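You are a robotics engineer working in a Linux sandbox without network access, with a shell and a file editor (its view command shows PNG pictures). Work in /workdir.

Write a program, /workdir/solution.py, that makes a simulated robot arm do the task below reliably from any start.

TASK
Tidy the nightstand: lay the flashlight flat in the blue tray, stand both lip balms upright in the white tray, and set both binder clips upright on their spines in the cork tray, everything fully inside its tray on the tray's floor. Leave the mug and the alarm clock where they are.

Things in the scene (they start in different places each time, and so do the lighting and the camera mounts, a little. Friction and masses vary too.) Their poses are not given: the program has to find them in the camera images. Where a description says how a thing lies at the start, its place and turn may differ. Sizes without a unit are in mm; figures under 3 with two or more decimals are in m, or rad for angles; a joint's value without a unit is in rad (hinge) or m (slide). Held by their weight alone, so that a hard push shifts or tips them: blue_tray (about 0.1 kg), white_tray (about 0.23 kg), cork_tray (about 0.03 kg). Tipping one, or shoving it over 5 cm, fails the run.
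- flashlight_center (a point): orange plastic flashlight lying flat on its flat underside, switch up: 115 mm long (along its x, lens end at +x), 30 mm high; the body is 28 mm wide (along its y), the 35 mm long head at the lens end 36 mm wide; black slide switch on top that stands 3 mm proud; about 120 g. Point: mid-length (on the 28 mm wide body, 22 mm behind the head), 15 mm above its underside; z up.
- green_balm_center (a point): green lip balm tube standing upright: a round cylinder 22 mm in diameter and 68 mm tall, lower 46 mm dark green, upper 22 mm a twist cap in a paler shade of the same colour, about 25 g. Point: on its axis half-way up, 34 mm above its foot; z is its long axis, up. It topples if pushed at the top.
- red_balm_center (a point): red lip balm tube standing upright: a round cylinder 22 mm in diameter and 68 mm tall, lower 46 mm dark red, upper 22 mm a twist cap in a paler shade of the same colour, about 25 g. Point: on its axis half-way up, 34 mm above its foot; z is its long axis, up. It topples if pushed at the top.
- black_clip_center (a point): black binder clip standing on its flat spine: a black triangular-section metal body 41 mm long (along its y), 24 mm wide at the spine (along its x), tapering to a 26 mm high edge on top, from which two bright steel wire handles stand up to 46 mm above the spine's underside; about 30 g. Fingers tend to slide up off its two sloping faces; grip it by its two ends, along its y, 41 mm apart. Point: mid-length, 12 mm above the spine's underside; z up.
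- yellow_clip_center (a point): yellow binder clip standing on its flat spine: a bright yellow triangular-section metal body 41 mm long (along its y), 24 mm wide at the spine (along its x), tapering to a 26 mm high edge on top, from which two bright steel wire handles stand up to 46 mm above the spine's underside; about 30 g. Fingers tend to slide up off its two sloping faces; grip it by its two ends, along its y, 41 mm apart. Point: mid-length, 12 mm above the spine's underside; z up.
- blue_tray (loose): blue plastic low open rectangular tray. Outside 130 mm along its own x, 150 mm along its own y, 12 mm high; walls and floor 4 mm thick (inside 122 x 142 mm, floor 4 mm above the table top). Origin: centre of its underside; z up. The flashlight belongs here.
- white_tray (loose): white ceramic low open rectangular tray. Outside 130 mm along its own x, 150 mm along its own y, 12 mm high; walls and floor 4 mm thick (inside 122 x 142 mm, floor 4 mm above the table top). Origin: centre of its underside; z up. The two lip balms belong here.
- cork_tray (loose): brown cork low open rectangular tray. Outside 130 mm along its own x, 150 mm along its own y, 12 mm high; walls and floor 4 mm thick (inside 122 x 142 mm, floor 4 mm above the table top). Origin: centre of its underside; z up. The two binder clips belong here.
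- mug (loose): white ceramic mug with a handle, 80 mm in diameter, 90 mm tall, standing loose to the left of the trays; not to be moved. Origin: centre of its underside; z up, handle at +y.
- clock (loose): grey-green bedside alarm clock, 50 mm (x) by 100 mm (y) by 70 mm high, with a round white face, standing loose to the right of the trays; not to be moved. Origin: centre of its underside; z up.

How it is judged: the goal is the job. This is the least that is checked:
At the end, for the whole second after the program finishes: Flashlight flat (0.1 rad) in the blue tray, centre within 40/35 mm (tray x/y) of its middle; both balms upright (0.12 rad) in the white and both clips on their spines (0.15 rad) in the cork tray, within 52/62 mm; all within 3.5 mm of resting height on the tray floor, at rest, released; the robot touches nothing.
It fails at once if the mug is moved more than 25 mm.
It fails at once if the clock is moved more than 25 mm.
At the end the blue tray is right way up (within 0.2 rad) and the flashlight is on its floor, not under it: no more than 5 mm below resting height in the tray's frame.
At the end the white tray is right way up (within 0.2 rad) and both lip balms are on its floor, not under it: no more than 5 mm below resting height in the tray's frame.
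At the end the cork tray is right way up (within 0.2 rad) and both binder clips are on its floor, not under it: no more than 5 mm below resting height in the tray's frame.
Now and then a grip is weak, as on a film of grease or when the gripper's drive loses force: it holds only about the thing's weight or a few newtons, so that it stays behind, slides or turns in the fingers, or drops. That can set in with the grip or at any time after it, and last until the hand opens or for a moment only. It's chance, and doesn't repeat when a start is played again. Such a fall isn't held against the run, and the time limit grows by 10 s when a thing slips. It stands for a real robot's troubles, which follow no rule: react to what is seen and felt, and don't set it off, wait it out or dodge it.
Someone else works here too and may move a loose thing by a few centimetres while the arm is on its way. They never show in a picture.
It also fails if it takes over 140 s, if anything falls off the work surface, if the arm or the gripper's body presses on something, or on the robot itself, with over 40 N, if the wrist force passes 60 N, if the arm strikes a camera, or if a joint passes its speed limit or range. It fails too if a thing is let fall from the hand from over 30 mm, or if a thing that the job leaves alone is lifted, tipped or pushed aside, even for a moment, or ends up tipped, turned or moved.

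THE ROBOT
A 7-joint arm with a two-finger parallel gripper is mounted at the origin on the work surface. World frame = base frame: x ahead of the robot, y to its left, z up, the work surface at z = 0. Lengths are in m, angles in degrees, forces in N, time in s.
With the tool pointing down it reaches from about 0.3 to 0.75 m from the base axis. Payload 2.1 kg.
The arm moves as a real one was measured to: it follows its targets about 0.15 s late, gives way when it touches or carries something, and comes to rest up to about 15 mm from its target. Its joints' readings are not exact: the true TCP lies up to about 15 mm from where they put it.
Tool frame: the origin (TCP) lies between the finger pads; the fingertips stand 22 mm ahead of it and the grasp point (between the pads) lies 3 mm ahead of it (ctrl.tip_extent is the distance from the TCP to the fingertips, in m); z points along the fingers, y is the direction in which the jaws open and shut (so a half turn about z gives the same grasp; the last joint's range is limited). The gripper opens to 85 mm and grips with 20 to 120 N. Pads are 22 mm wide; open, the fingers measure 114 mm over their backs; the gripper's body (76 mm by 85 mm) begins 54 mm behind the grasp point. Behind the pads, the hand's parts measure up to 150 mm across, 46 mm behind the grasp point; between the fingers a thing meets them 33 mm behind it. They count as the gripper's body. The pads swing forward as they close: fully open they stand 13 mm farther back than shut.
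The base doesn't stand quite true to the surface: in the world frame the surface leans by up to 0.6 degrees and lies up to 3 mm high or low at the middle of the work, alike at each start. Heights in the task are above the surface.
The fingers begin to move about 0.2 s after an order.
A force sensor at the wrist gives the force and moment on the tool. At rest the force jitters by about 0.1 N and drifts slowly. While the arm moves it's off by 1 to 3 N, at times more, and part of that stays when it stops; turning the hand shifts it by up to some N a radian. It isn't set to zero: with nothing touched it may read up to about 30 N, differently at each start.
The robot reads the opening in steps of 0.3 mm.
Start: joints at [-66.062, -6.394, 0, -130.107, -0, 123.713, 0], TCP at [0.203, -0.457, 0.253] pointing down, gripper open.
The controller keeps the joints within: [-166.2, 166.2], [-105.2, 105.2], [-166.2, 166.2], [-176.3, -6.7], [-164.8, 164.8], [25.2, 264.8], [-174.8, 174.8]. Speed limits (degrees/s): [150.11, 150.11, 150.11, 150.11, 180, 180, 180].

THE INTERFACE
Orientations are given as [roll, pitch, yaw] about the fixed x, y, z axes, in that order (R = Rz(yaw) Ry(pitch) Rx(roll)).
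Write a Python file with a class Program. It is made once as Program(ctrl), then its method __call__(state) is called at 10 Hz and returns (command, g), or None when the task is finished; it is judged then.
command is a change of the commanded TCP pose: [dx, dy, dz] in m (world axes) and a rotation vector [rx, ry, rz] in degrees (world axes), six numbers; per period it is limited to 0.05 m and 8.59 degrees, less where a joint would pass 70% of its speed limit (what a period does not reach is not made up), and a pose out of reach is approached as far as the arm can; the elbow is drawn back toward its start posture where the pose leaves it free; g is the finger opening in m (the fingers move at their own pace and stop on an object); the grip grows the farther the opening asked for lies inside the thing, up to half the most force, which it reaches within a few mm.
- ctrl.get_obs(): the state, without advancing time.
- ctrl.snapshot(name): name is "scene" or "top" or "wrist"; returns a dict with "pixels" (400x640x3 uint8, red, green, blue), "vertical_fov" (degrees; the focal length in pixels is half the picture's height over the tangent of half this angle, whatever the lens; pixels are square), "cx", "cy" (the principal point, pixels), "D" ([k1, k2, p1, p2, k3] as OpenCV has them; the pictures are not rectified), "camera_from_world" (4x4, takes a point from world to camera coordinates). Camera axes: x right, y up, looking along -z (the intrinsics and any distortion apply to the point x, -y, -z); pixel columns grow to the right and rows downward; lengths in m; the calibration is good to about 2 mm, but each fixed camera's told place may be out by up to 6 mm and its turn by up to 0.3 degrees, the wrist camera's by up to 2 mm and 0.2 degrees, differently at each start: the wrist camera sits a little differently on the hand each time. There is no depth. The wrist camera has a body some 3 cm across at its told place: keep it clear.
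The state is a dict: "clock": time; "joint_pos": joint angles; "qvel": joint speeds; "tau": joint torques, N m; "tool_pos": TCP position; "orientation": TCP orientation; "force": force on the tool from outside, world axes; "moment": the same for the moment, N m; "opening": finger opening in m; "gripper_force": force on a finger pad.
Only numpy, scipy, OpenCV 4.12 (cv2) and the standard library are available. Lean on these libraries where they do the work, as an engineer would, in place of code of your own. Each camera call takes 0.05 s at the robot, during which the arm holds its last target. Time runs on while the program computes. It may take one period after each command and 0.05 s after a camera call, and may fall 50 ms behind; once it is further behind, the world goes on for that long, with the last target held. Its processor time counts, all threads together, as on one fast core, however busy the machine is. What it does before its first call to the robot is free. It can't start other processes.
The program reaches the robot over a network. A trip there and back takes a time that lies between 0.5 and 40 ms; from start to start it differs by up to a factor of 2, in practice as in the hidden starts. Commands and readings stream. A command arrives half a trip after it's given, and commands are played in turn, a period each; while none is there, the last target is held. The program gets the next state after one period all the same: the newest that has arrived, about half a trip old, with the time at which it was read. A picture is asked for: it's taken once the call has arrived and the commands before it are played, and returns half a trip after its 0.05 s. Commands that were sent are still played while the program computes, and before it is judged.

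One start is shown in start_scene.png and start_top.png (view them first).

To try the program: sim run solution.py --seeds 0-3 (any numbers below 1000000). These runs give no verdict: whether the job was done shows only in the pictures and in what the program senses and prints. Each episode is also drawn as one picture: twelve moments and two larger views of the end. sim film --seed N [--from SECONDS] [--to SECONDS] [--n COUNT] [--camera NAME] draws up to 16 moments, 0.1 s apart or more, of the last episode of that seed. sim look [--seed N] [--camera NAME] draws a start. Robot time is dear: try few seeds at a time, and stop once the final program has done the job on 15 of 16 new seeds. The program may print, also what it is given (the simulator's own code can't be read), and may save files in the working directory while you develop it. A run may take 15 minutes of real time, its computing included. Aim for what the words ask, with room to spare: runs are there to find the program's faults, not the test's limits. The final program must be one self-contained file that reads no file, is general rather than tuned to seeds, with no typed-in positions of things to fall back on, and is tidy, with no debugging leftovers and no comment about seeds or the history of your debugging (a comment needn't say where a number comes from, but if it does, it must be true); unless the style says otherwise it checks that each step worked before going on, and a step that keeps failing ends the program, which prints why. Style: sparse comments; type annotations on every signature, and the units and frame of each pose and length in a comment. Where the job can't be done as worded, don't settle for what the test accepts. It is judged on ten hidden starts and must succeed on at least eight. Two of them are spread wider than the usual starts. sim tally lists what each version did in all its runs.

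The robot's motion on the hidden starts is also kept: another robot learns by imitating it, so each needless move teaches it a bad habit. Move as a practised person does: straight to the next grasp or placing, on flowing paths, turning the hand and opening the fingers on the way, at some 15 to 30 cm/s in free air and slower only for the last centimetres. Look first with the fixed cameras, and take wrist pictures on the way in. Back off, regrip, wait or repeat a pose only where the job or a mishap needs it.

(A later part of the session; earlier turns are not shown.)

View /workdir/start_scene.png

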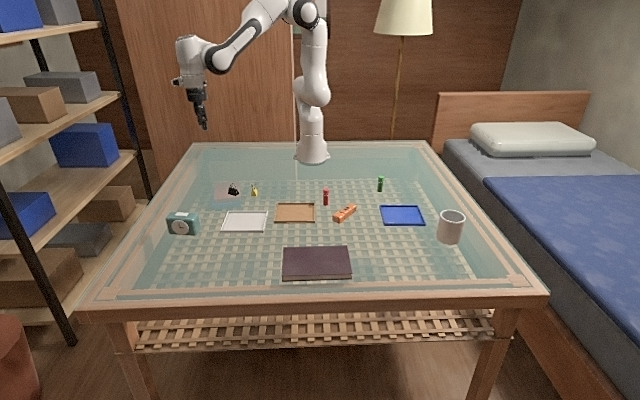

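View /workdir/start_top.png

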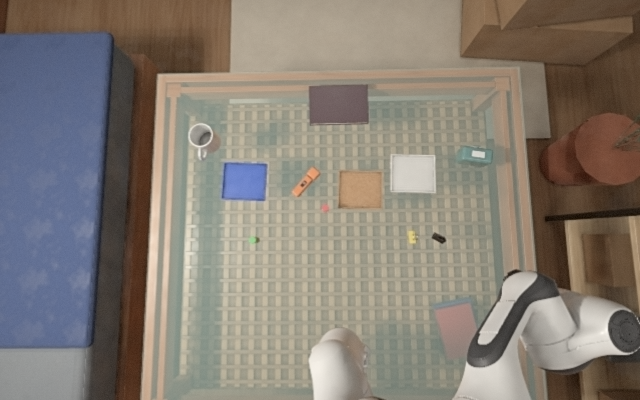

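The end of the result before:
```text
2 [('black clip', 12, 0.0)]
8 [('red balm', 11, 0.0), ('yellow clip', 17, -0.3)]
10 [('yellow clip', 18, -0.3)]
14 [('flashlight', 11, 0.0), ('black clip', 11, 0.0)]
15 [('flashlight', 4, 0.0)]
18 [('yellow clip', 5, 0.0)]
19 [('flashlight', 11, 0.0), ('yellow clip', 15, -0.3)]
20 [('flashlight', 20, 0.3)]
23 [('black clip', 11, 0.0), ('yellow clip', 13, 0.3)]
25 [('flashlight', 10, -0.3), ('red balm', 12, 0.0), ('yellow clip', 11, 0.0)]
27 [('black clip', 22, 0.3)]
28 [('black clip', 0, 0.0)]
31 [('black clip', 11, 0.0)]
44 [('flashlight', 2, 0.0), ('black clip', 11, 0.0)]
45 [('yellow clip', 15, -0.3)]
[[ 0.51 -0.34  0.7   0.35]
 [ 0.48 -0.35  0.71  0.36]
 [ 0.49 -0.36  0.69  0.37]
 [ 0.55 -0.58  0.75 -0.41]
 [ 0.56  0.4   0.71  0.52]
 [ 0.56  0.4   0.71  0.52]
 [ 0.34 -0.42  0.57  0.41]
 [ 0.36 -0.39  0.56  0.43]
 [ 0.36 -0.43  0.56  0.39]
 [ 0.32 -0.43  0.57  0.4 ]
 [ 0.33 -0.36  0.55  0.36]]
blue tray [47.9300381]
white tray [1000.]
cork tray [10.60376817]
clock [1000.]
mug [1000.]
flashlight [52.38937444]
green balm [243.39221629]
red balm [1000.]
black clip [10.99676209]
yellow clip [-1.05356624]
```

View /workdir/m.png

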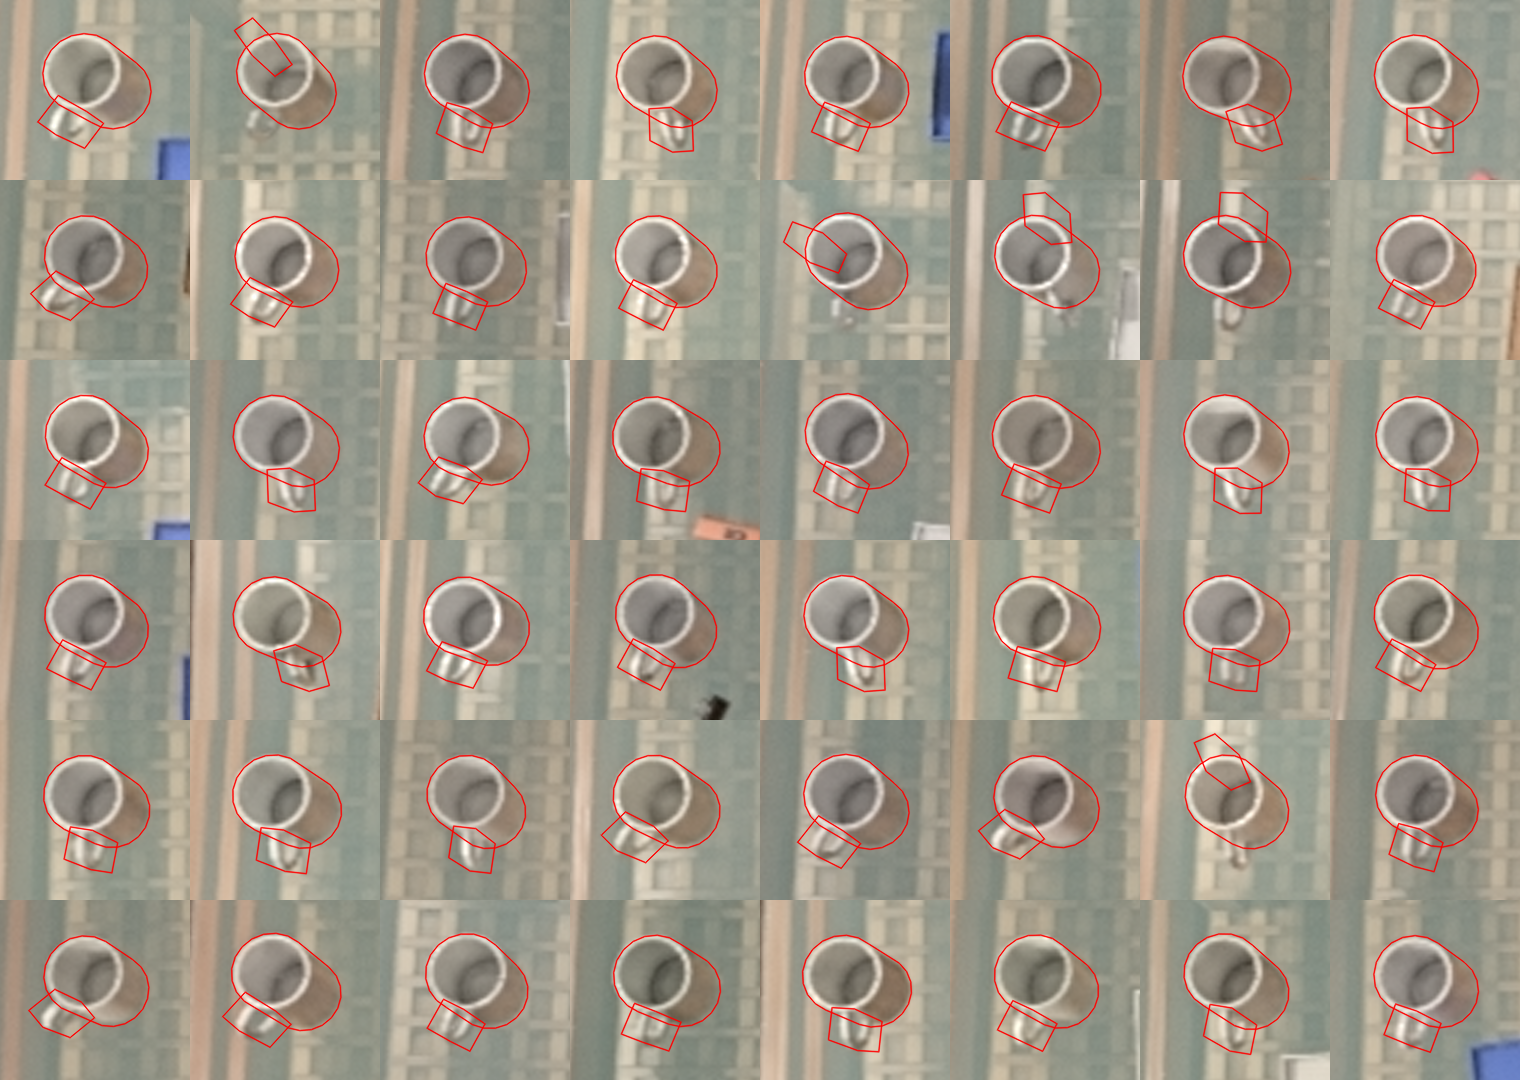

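```bash
cd /workdir; grep -n "def find_mug" -A45 src/a_vision.py; cat t_sur.py; grep -n "HANDLE" src/*.py; cat ed.py
```

```bash
cd /workdir; cat solution.py | sed -n 1,460p
```

```text
463:def find_mug(view: View) -> Array:
464-    """The mug's pose (world), from its bright rim and handle in a picture taken from above."""
465-    height, radius, cell = 0.09, 0.038, 0.003  # m
466-    xs, ys = (np.arange(low, high, cell) for low, high in TABLE_AREA)
467-    corners = np.float32([(0, 0), (len(ys), 0), (0, len(xs)), (len(ys), len(xs))])
468-    pixels = view.project(np.c_[corners[:, ::-1] * cell + (xs[0], ys[0]), np.full(4, height)])
469-    warp = cv2.getPerspectiveTransform(pixels.astype(np.float32), corners)
470-    plan = cv2.warpPerspective(view.light, warp, (len(ys), len(xs)))
471-    gap = np.hypot(*np.mgrid[-17:18, -17:18]) - radius / cell
472-    ring = np.exp(-0.5 * gap ** 2) - 0.5 * np.exp(-0.125 * gap ** 2)
473-    column, row = cv2.minMaxLoc(cv2.filter2D(plan, -1, ring))[3]
474-    poses = [make_pose((xs[row], ys[column], 0), yaw * UP) for yaw in np.radians(np.arange(0, 360, 5))]
475-    handle_top = np.linspace((0, 0.046, 0.07), (0, 0.062, 0.07), 6)  # mug's frame, m
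476-    return max(poses, key=lambda pose: sample(view.rgb, view.project(transform(pose, handle_top))[None])[..., 2].sum())
477-
478-
479-def make_things() -> list[Thing]:
480-    blue, white, cork = (Thing(f"{colour} tray", colour, TRAY) for colour in ("blue", "white", "cork"))
481-    return [blue, white, cork, Thing("clock", "teal", CLOCK),
482-            Thing("mug", "white", MUG), Thing("mug's handle", "white", HANDLE),
483-            Thing("flashlight", "orange", FLASHLIGHT, blue),
484-            Thing("green balm", "green", BALM, white), Thing("red balm", "red", BALM, white),
485-            Thing("black clip", "black", CLIP, cork), Thing("yellow clip", "yellow", CLIP, cork)]
from t_top import *
ims=[];P=[]
for s in range(48):
    d=pickle.load(open(f'data/start_{s}.pkl','rb'));calls=[]
    class C:
        get_obs=lambda _:d['state']
        def snapshot(_,n): calls.append(n); return d[n]
    p=Program(C());t0=time.time()
    try:p.survey()
    except Mishap as e: print(s,e)
    if len(calls)>2: print(s,calls)
    r=[plan_grasp(p.arm,i,p.others(i),p.arm.place) for i in p.items]
    if any(x[1]<.012 or abs(x[0][4])>.1 for x in r): print(s,[(i.name,round(x[1]*1e3),float(round(x[0][4],1))) for i,x in zip(p.items,r) if x[1]<.012 or abs(x[0][4])>.1])
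    v=View(d['top'],[],np.eye(4));im=d['top']['pixels'][...,::-1].copy();P.append([t.pose[:2,3] for t in p.things])
    for t in p.things: draw(im,v,t.shape,t.pose)
    im=cv2.resize(d['top']['pixels'][...,::-1],None,fx=3,fy=3,interpolation=cv2.INTER_CUBIC);m=p.things[4];draw(im,v,MUG,m.pose,3);draw(im,v,HANDLE,m.pose,3);c=(3*v.project(m.pose[None,:3,3]+.05*UP)[0]).astype(int);ims.append(im[c[1]-80:c[1]+100,c[0]-95:c[0]+95])
print(np.hstack([np.min(P,0),np.max(P,0)]).round(2))
cv2.imwrite('m.png',np.vstack([np.hstack(ims[i:i+8]) for i in range(0,48,8)]))
src/a_vision.py:120:HANDLE = Shape([box((-0.012, 0.012), (0.035, 0.07), (0, 0.078))], 2 * np.pi)  # in the mug's frame
src/a_vision.py:482:            Thing("mug", "white", MUG), Thing("mug's handle", "white", HANDLE),
src/c_plan.py:36:        least = np.minimum(least, gaps - 0.006 * (thing.shape in (CLOCK, MUG, HANDLE)))  # a wider berth for these
src/d_task.py:155:                if thing.shape in (MUG, HANDLE):
src/d_task.py:162:                if thing.shape in (MUG, HANDLE, CLOCK, FLASHLIGHT):  # their dark patches are not a clip
src/d_task.py:223:                     if thing is not held and thing.shape not in (MUG, HANDLE)}
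def sub(f,*pairs):
    s=open(f).read()
    for a,b in zip(pairs[::2],pairs[1::2]):
        assert a in s,a
        s=s.replace(a,b)
    open(f,'w').write(s)
def between(f,a,b,new):
    s=open(f).read();i=s.index(a);j=s.index(b,i) if b else len(s)
    open(f,'w').write(s[:i]+new+s[j:])
```

```text
"""Tidy the nightstand: flashlight, lip balms and binder clips, each into its tray.

Lengths are in m, angles in rad, forces in N and times in s unless a comment says otherwise.
A pose is a 4x4 matrix that takes a body's own frame to the world (base) frame.
A place is a tool target: TCP x, y, z in the world frame, yaw, and pitch about the level jaw axis.
"""
from __future__ import annotations

import itertools
from collections.abc import Callable, Generator, Iterator, Sequence
from contextlib import suppress
from functools import cached_property, partial
from typing import Any, NamedTuple

import cv2
import numpy as np
from numpy.typing import ArrayLike
from scipy.interpolate import BPoly
from scipy.optimize import least_squares
from scipy.spatial.transform import Rotation

cv2.setNumThreads(1)

Array = np.ndarray
State = dict[str, Any]
Command = tuple[Array, float]
Steps = Generator[Command, None, None]
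GAMMA = 2.2  # takes pixel values to amounts of light
UP = np.array([0.0, 0.0, 1.0])
TABLE_AREA = ((0.25, 0.90), (-0.68, 0.68))  # where things are looked for: world x and y ranges, m
ITEM_AREA = ((0.22, 0.82), (-0.54, 0.56))  # the same for the items to be put away


# ---------------------------------------------------------------- geometry

def make_pose(position: ArrayLike = (0, 0, 0), rotvec: ArrayLike = (0, 0, 0)) -> Array:
    pose = np.eye(4)
    pose[:3, :3] = cv2.Rodrigues(np.asarray(rotvec, float))[0]
    pose[:3, 3] = position
    return pose


def moved(pose: Array, shift: ArrayLike = (0, 0, 0), yaw: float = 0.0) -> Array:
    """The pose shifted along the world axes (m) and turned about its own vertical (rad)."""
    out = make_pose(rotvec=yaw * UP) @ pose
    out[:3, 3] = pose[:3, 3] + shift
    return out


def transform(pose: Array, points: Array) -> Array:
    return points @ pose[:3, :3].T + pose[:3, 3]


def wrap(angle: float, period: float = 2 * np.pi) -> float:
    return (angle + period / 2) % period - period / 2


def yaw_between(start: Array, end: Array) -> float:
    """The turn about the world's vertical (rad) that takes one pose nearest to the other."""
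    turn = end[:3, :3] @ start[:3, :3].T
    return float(np.arctan2(turn[1, 0] - turn[0, 1], turn[0, 0] + turn[1, 1]))


def box(xs: Sequence[float], ys: Sequence[float], zs: Sequence[float], fillet: float = 0.0) -> Array:
    """Corner points of a box given by its ranges (m), with its edges rounded by `fillet` (m)."""
    corners = np.array(list(itertools.product(xs, ys, zs)), float)
    if not fillet:
        return corners
    outward = np.sign(corners - corners.mean(0))
    fan = np.array(list(itertools.product((0.0, 1.0), repeat=3))[1:])
    fan /= np.linalg.norm(fan, axis=1, keepdims=True)
    return (corners[:, None] + fillet * outward[:, None] * (fan - 1)).reshape(-1, 3)


def cylinder(radius: float, zs: Sequence[float]) -> Array:
    angles = np.linspace(0, 2 * np.pi, 20, endpoint=False)
    return np.array([(radius * np.cos(a), radius * np.sin(a), z) for a in angles for z in zs])


# ---------------------------------------------------------------- the things

class Shape:
    """A kind of thing. Points are in its own frame, in m.

    parts: its coloured convex parts; symmetry: the turn about z that maps it onto itself (0 if round);
    fall: its turn about y once it has toppled; wires: thin bits that stick out of the parts;
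    grip, width: where it is held and how wide it is there, along its y;
    leans: how far the hand may pitch to keep clear of a neighbour;
    slots: where it may go in a tray, as x, y and yaw in the tray's frame; the first `usual` are preferred.
    """

    def __init__(self, parts: list[Array], symmetry: float, fall: float = 0.0, wires: ArrayLike = (),
                 grip: ArrayLike = (0, 0, 0), width: float = 0.0, leans: Sequence[float] = (),
                 slots: Sequence[Sequence[float]] = (), usual: int = 1) -> None:
        self.parts, self.symmetry, self.width, self.leans = parts, symmetry, width, leans
        self.slots, self.usual = slots, usual
        self.points, self.wires, self.grip = np.vstack(parts), np.reshape(wires, (-1, 3)), np.array(grip, float)
        self.rests = [make_pose(rotvec=(0, angle, 0)) for angle in sorted({0.0, fall})]  # on the plane z = 0
        for rest in self.rests:
            rest[2, 3] = -transform(rest, self.points)[:, 2].min()


QUARTER = np.pi / 2
FLASHLIGHT = Shape([box((-0.0575, 0.026), (-0.014, 0.014), (-0.015, 0.015), 0.005),
                    box((0.0225, 0.0575), (-0.018, 0.018), (-0.015, 0.015), 0.005)], 2 * np.pi,
                   grip=(0.003, 0, 0), width=0.028, leans=(0.3, 0.6), slots=[(0, 0, QUARTER)])
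BALM = Shape([cylinder(0.011, (-0.034, 0.034))], 0.0, fall=QUARTER,
             grip=(0, 0, 0.012), width=0.022, leans=(0.3,),
             slots=[(0, 0.036, 0), (0, -0.036, 0), (0.034, 0, 0), (-0.034, 0, 0)], usual=2)
CLIP = Shape([np.vstack([box((-0.012, 0.012), (-0.0205, 0.0205), (-0.012, -0.011)),
                         box((-0.003, 0.003), (-0.0205, 0.0205), (0.014,))])], np.pi, fall=1.66,
             wires=np.vstack([box((-x, x), (-y, y), (z,)) for x, y, z in
                              ((0.002, 0.009, 0.014), (0.005, 0.009, 0.027), (0.0065, 0.004, 0.034))]),
             width=0.041, leans=(0.3, 0.6, 0.8),
             slots=[(0, 0.03, QUARTER), (0, -0.03, QUARTER), (0.026, 0, 0), (-0.026, 0, 0),
                    (0, 0.046, QUARTER), (0, -0.046, QUARTER), (0.037, 0, 0), (-0.037, 0, 0)], usual=4)
TRAY = Shape([box((-0.065, 0.065), (-0.075, 0.075), (0, 0.012))], np.pi)
CLOCK = Shape([box((-0.025, 0.025), (-0.05, 0.05), (0, 0.07), 0.01)], np.pi)
MUG = Shape([cylinder(0.042, (0, 0.09))], 0.0)
HANDLE = Shape([box((-0.012, 0.012), (0.035, 0.07), (0, 0.078))], 2 * np.pi)  # in the mug's frame
TRAY_INSIDE = np.array([0.061, 0.071])  # half sizes along the tray's x and y, m
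TRAY_FLOOR = 0.004  # above the tray's underside, m


class Thing:
    def __init__(self, name: str, colour: str, shape: Shape, tray: Thing | None = None) -> None:
        self.name, self.colour, self.shape, self.tray = name, colour, shape, tray
        self.pose = np.eye(4)  # world frame; set from the pictures
        self.rolled = False  # a flashlight whose switch is not on top

    def outline(self) -> Array:  # world points, m
        return transform(self.pose, np.vstack([self.shape.points, self.shape.wires]))

    def underside(self) -> float:  # world z, m
        return float(transform(self.pose, self.shape.points)[:, 2].min())

    def upright(self) -> bool:
        return bool(self.pose[2, 2] > 0.95)

    def inside(self, tray: Thing) -> bool:
        return bool((np.abs(transform(np.linalg.inv(tray.pose), self.outline())[:, :2]) < TRAY_INSIDE).all())

    def tidy(self) -> bool:
        return self.upright() and not self.rolled and self.inside(self.tray)


# ---------------------------------------------------------------- vision

class View:
    """One calibrated picture. `hand` lists convex parts (world points, m) that block the view;
    `tool` is the tool's pose (world) when it was taken."""

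    GROUND = np.s_[90:230:4, 140:500:4]  # a part of the picture that mostly shows the table

    def __init__(self, shot: dict[str, Any], hand: Sequence[Array], tool: Array) -> None:
        self.tool = tool
        self.rgb = shot["pixels"].astype(np.float32)
        self.size = self.rgb.shape[:2]
        self.focal = self.size[0] / 2 / np.tan(np.radians(shot["vertical_fov"]) / 2)
        self.matrix = np.array([[self.focal, 0, shot["cx"]], [0, self.focal, shot["cy"]], [0, 0, 1]])
        self.distortion = np.asarray(shot["D"], float)
        self.from_world = np.diag([1.0, -1, -1, 1]) @ shot["camera_from_world"]  # OpenCV's axes
        self.pose = np.linalg.inv(self.from_world)
        self.close = self.pose[2, 3] < 0.6  # from afar, small things' colours blend with the ground's
        grey = cv2.cvtColor(self.rgb, cv2.COLOR_RGB2GRAY)
        self.light = grey / np.median(grey[self.GROUND])
        red, green, blue = cv2.split(cv2.log(cv2.GaussianBlur(self.rgb, (3, 3), 0.8) + 4))
        self.redness, self.yellowness = red - green, green - blue
        self.chroma, self.hue = cv2.cartToPolar(self.redness, self.yellowness, angleInDegrees=True)
        self.hidden = self.paint(hand)

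    @cached_property
    def thin_lines(self) -> Array:
        """1 at and near lines as thin as a clip's wire, 0 away from them."""
        light = np.log(cv2.GaussianBlur(self.light, (3, 3), 0.7) + 0.2)
        disc = cv2.getStructuringElement(cv2.MORPH_ELLIPSE, (7, 7))
        depth = cv2.morphologyEx(light, cv2.MORPH_CLOSE, disc) - cv2.morphologyEx(light, cv2.MORPH_OPEN, disc)
        return np.clip((cv2.dilate(depth, np.ones((5, 5), np.uint8)) - 0.12) / 0.15, 0, 1)

    def project(self, points: Array) -> Array:
        local = transform(self.from_world, points)
        local[:, 2] = np.maximum(local[:, 2], 0.01)
        return cv2.projectPoints(local, np.zeros(3), np.zeros(3), self.matrix, self.distortion)[0][:, 0]

    def on_plane(self, pixels: ArrayLike, height: float) -> Array:
        """World points (m) where the pixels' rays meet the level plane z = height."""
        flat = cv2.undistortPoints(np.asarray(pixels, float).reshape(-1, 1, 2), self.matrix, self.distortion)
        rays = np.c_[flat[:, 0], np.ones(len(flat))] @ self.pose[:3, :3].T
        return self.pose[:3, 3] + rays * (height - self.pose[2, 3]) / np.minimum(rays[:, 2:], -1e-3)

    def scale(self, pose: Array) -> float:
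        """Pixels per m at the pose."""
        return self.focal / max((self.from_world @ pose)[2, 3], 0.05)

    def paint(self, parts: Sequence[Array]) -> Array:
        canvas = np.zeros(self.size, np.uint8)
        for part in parts:
            hull = cv2.convexHull(np.round(16 * self.project(part).clip(-4000, 4000)).astype(np.int32))
            cv2.fillConvexPoly(canvas, hull, 1, shift=4)
        return canvas

    def shows(self, points: Array) -> bool:
        return not sample(self.hidden, self.project(points)[None], 1).any()

    def coloured(self, colour: str) -> Iterator[Array]:
        """The pixels of a colour: as it usually looks, then as it may in other light or mirroring a tray."""
        a, b, chroma, hue = self.redness, self.yellowness, self.chroma, self.hue  # hue in degrees
        dark = self.light < 0.66
        if colour == "red":
            yield (a > 0.2) & (a - 2 * b > (0.08 if self.close else -0.02))
            if self.close:
                yield (a > 0.1) & (a - 2 * b > -0.03)
        elif colour == "green":
            yield (b > 0.19) & ((hue > 98) | (hue > 78) & dark) & (hue < 155)
            if self.close:
                yield (b - a > 0.07) & (a < 0.005) & (b > 0.06)
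                yield (a < -0.02) & (b > 0.085)
        elif colour == "yellow":
            yield (chroma > 0.26) & (hue > 62) & (hue < 92)
            yield (chroma > 0.22) & (hue > 55) & (hue < 95)
        elif colour == "black":
            yield (chroma < 0.27) & (a > 0) & (b > -0.03) & dark
            for limit in (0.46, 0.37, 0.56):
                yield (chroma < 0.38) & (self.light < limit)
        elif colour == "orange":
            if self.close:
                yield (a > 0.21) & ((hue < 48) | (hue > 340))
            yield (a > (0.31 if self.close else 0.27)) & (hue > 20) & (hue < 48)
        elif colour == "white":
            whiteness = cv2.GaussianBlur(0.5 * a - b, (0, 0), 1.3 if self.close else 0.5)
            whiteness -= np.percentile(whiteness[self.GROUND], 40)
            for limit in (0.022, 0.012, 0.035, 0.008):
                yield (chroma < 0.14) & (self.light > 0.4) & (whiteness > limit)
        elif colour == "cork":
            yield (a > 0.145) & (a < 0.34) & (b > 0.14) & (hue < 60)
        elif colour == "teal":
            for limit in (-0.1, -0.07):
                yield ((a < limit) & (b < 0.15) | (a < 0.03) & dark) & (b > -0.05)
        elif colour == "blue":
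            yield b < -0.18

    def solid(self, pixels: Array) -> Array:
        """The pixels as a mask without specks, thin lines or small holes."""
        mask = cv2.medianBlur(cv2.morphologyEx(pixels.astype(np.uint8), cv2.MORPH_CLOSE, np.ones((3, 3), np.uint8)), 3)
        if self.close:
            mask = cv2.morphologyEx(mask, cv2.MORPH_OPEN, cv2.getStructuringElement(cv2.MORPH_ELLIPSE, (7, 7)))
        for outline in cv2.findContours(mask, cv2.RETR_LIST, cv2.CHAIN_APPROX_SIMPLE)[0]:
            if cv2.contourArea(outline) < (3000 if self.close else 150):  # square pixels
                cv2.fillPoly(mask, [outline], 1)
        return mask


class Edges(NamedTuple):
    """Outline points (thing's frame, m) matched to pixels, with the outline's normals there."""
    view: View
    points: Array
    normals: Array
    pixels: Array


class Sighting(NamedTuple):
    pose: Array  # world frame
    score: float
    edges: Edges


def sample(image: Array, pixels: Array, outside: float = 0.0) -> Array:
    return cv2.remap(image, pixels.astype(np.float32), None, cv2.INTER_LINEAR, borderValue=outside)


def silhouette(view: View, shape: Shape, pose: Array) -> tuple[Array, Array]:
    """Points along the outline (thing's frame, m) and their outward normals in the picture."""
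    rims = []
    for part in shape.parts:
        pixels = view.project(transform(pose, part)).astype(np.float32)
        order = cv2.convexHull(pixels, returnPoints=False)[:, 0]
        order = np.r_[order, order[0]]
        rims.append((part[order], pixels[order]))
    points, normals = [], []
    for corners, pixels in rims:
        sides = np.diff(pixels, axis=0)
        lengths = np.linalg.norm(sides, axis=1) + 1e-6
        marks = (np.arange(64) + 0.5) / 64 * lengths.sum()
        along, side = np.modf(np.interp(marks, np.r_[0, np.cumsum(lengths)], np.arange(len(pixels))))
        along, side = along[:, None], side.astype(int)
        free = [all(cv2.pointPolygonTest(other, tuple(spot), True) < -1 for _, other in rims if other is not pixels)
                for spot in pixels[side] + along * sides[side]]
        points.append((corners[side] * (1 - along) + corners[side + 1] * along)[free])
        normals.append((sides[:, ::-1] * (1, -1) / lengths[:, None])[side][free])
    return np.vstack(points), np.vstack(normals)


def match_edges(view: View, mask: Array, shape: Shape, pose: Array, reach: int, sharp: bool) -> Edges:
    """Look up to `reach` pixels across the outline for the colour's border, or the crisp edge at it."""
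    points, normals = silhouette(view, shape, pose)
    centres = view.project(transform(pose, points))
    width = max(2, reach // 3)
    steps = np.arange(-reach - width, reach + width + 1.0)
    lines = centres[:, None] + steps[:, None] * normals[:, None]
    kernel = np.r_[np.ones(width), 0, -np.ones(width)][None] / width
    border = cv2.filter2D(sample(mask * 255, lines) / 255, -1, kernel, borderType=cv2.BORDER_REPLICATE)
    border *= 1 - cv2.dilate(sample(view.hidden, lines, 1), np.ones((1, 2 * width + 3), np.uint8))
    strength = border.clip(0) * np.exp(-0.5 * (steps / reach) ** 2)
    if sharp:
        slope = np.linalg.norm(np.gradient(sample(view.rgb, lines) ** GAMMA, axis=1), axis=2)
        strength = slope * np.minimum(1, 3 * strength)
    rows, peak = np.arange(len(lines)), strength[:, 1:-1].argmax(1) + 1
    before, at, after = (strength[rows, peak + k] for k in (-1, 0, 1))
    offsets = steps[peak] + np.clip((after - before) / (4 * at - 2 * before - 2 * after + 1e-6), -0.5, 0.5)
    good = border.max(1) > 0.55
    return Edges(view, points[good], normals[good], (centres + offsets[:, None] * normals)[good])


def edge_gaps(edges: Edges, pose: Array) -> Array:
    """How far the outline at this pose lies outside the matched edges, in pixels."""
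    return ((edges.view.project(transform(pose, edges.points)) - edges.pixels) * edges.normals).sum(1)


def solve(gaps: Callable[[Array], Array], spreads: ArrayLike) -> Array:
    """The parameters that close the gaps, each of them expected to be 0 give or take its spread."""
    def residuals(x: Array) -> Array:
        return np.r_[gaps(x * spreads), np.repeat(0.3 * x, 16)]  # many small terms escape the robust loss

    start = np.zeros(len(spreads))
    start = least_squares(residuals, start, max_nfev=2).x
    return spreads * least_squares(residuals, start, loss="soft_l1", f_scale=0.7, ftol=3e-3, max_nfev=8).x


def slide(pose: Array, x: Array) -> Array:
    """The pose changed by the parameters x: a world shift (m) and a yaw (rad)."""
    return moved(pose, x[:3], x[3])


def triangulate(pose: Array, matches: Sequence[Edges], height_spread: float) -> Array:
    """The pose (world) that fits several wrist pictures, the last one best.

    The hand may lean and drift more than its joints tell, and edges may be found a little off the outline.
    """
    def gaps(x: Array) -> Array:
        lean = make_pose(rotvec=(x[4], x[5], 0))
        parts = []
        for edges, drift in zip(matches, np.r_[x[7:], 0, 0].reshape(-1, 2)):
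            tcp = edges.view.tool[:3, 3]
            lean[:3, 3] = tcp - lean[:3, :3] @ tcp + (*drift, 0)
            parts.append(edge_gaps(edges, lean @ slide(pose, x)) + x[6])
        return np.concatenate(parts)

    # Shift (m), yaw and lean (rad), edge offset (pixels), drift of each earlier picture (m); world axes.
    spreads = np.r_[0.008, 0.008, height_spread, 0.5, 0.008, 0.008, 0.2, np.full(2 * len(matches) - 2, 0.0006)]
    return slide(pose, solve(gaps, spreads))


def overlap(view: View, mask: Array, shape: Shape, pose: Array) -> float:
    """How well the colour fills the visible silhouette and stops at its border, 0 to 1."""
    body = view.paint([transform(pose, part) for part in shape.parts])
    rim = int(np.clip(0.008 * view.scale(pose), 3, 12))
    x, y, w, h = cv2.boundingRect(body)
    crop = np.s_[max(y - rim, 0):y + h + rim, max(x - rim, 0):x + w + rim]
    near = cv2.dilate(body[crop], np.ones((2 * rim + 1,) * 2, np.uint8)) & mask[crop]
    visible = body[crop] & (1 - view.hidden[crop])
    return float((visible & near).sum() / max((visible | near).sum(), (0.15 if shape is TRAY else 0.4) * body.sum(), 1))


def fit(view: View, mask: Array, shape: Shape, pose: Array) -> Sighting | None:
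    """Slide the pose over the surface onto the picture's edges, coarse to fine."""
    spreads = np.array([0.008, 0.008, 0.0012 if shape is TRAY else 0.0003, 0.5] if view.close else
                       [0.05, 0.05, 0.0003, 0.5])
    for reach, sharp in ((0.3 * np.ptp(shape.points), False), (0.008, False), (0.002, True)):  # m
        edges = match_edges(view, mask, shape, pose, max(3, int(reach * view.scale(pose))), sharp)
        if len(edges.points) >= 10:
            pose = slide(pose, solve(lambda x: edge_gaps(edges, slide(pose, x)), spreads))
    return Sighting(pose, overlap(view, mask, shape, pose), edges) if len(edges.points) >= 14 else None


def blob_poses(view: View, mask: Array, shape: Shape, rest: Array, radius: float) -> Iterator[Array]:
    """Rough poses, lying like `rest` and within `radius` (m) of it, that could explain the mask's blobs."""
    middle = transform(rest, shape.points)[:, 2].mean()
    blobs = cv2.findContours(mask, cv2.RETR_EXTERNAL, cv2.CHAIN_APPROX_SIMPLE)[0]
    sizes = np.sort(np.ptp(shape.points, axis=0))
    period = shape.symmetry if rest[2, 2] > 0.95 else 2 * np.pi
    ranges = ITEM_AREA if shape.slots else TABLE_AREA
    for blob in blobs:
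        centre, (w, h), _ = cv2.minAreaRect(blob)
        if w * h < 8:
            continue
        spot = view.on_plane(centre, middle)[0]
        shift = np.r_[spot[:2] - rest[:2, 3], 0]
        area = (w + 1) * (h + 1) / view.scale(moved(rest, shift)) ** 2
        if (np.linalg.norm(shift) < radius and 0.25 * sizes[1] ** 2 < area < 3 * sizes[1] * sizes[2]
                and all(low < value < high for value, (low, high) in zip(spot, ranges))):
            angle = np.radians(cv2.minAreaRect(view.on_plane(blob, middle)[:, :2].astype(np.float32))[2])
            level_axis = rest[:2, np.abs(rest[2, :3]).argmin()]
            angle -= np.arctan2(level_axis[1], level_axis[0])
            for turn in np.arange(0, max(period, 0.1), QUARTER):
                yield moved(rest, shift, wrap(angle + turn, period) if period else 0.0)


def markings(view: View, shape: Shape, pose: Array) -> float:
    """How clearly the details that tell which way up an item lies show where the pose puts them, up to 1."""
    def read(image: Array, points: ArrayLike) -> Array:
        return sample(image, view.project(transform(pose, np.reshape(points, (-1, 3))))[None])[0]

    if shape is CLIP:
        loops = shape.wires[[[0, 4, 8, 9, 5, 1], [2, 6, 10, 11, 7, 3]]]
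        return float(np.mean(read(view.thin_lines, np.linspace(loops[:, :-1], loops[:, 1:], 5))))
    if shape is FLASHLIGHT:
        return float(np.mean(read(view.redness, box((-0.004, 0, 0.004), (0,), (0.017,))) < 0.2))  # the switch
    if pose[2, 2] > 0.95:
        return 0.8
    cap, body = (np.median(read(view.light, box((-0.011,), (-0.005, 0, 0.005), (0.016 * end, 0.027 * end))))
                 for end in (1, -1))
    return float(np.clip(5 * np.log((cap + 0.01) / (body + 0.01)), -1, 1))


def locate(view: View, thing: Thing, guess: Array, radius: float, wary: bool = False) -> Sighting | None:
    """Find the thing lying as in the guessed pose (world), within `radius` (m) of it.

    When wary, more starts are tried and the item's markings count toward the score.
    """
    shape, best, best_merit = thing.shape, None, 0.0
    any_turn = wary or not view.close or (guess[2, 2] > 0.95 and shape is not TRAY)
    if shape is TRAY:
        least, enough = (0.73, 0.99) if view.close else (0.45, 0.85)
    else:
        least, enough = (0.62, 0.87) if view.close else (0.33, 0.55)
    for pixels in view.coloured(thing.colour):
        mask = view.solid(pixels & (view.hidden == 0))
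        starts = [(overlap(view, mask, shape, pose) + 0.1 * (pose is guess), pose)
                  for pose in (guess, *blob_poses(view, mask, shape, guess, radius))
                  if any_turn or abs(yaw_between(guess, pose)) < 0.8]
        for score, start in sorted(starts, key=lambda pair: -pair[0])[:4 if wary else 2]:
            found = fit(view, mask, shape, start) if score > 0.2 else None
            if not found or found.score < least:
                continue
            if wary:
                found = found._replace(score=found.score + 0.3 * (markings(view, shape, found.pose) - 0.8))
            merit = found.score + 0.08 * (np.linalg.norm((found.pose - guess)[:2, 3]) < 0.008)
            if merit > best_merit:
                best, best_merit = found, merit
            if best_merit > max(enough, 0.8) and not wary:
                break
        if best_merit > enough:
            break
    return best


def pose_in_hand(view: View, item: Thing, held: Array) -> Array:
    """The held item's pose (tool frame), corrected if it has clearly slid or turned between the pads."""
    if item.shape is not FLASHLIGHT:  # a balm hangs upright from its grip, and a clip rights itself when let go
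        return held
    mask = view.solid(next(view.coloured(item.colour)) & (view.light > 0.2))
    view.hidden &= 1 - mask
    unmoved = overlap(view, mask, item.shape, view.tool @ held)
    if unmoved > 0.8:
        return held
    pivot = transform(held, item.shape.grip)
    slips = [make_pose(pivot - drop * view.tool[2, :3], (0, turn, 0)) @ make_pose(-pivot) @ held
             for drop in (0, 0.005, 0.01) for turn in np.linspace(-1, 1, 17)]  # m downward, rad
    scores = [overlap(view, mask, item.shape, view.tool @ slip) for slip in slips]
    return slips[np.argmax(scores)] if max(scores) > max(unmoved + 0.12, 0.8) else held
```

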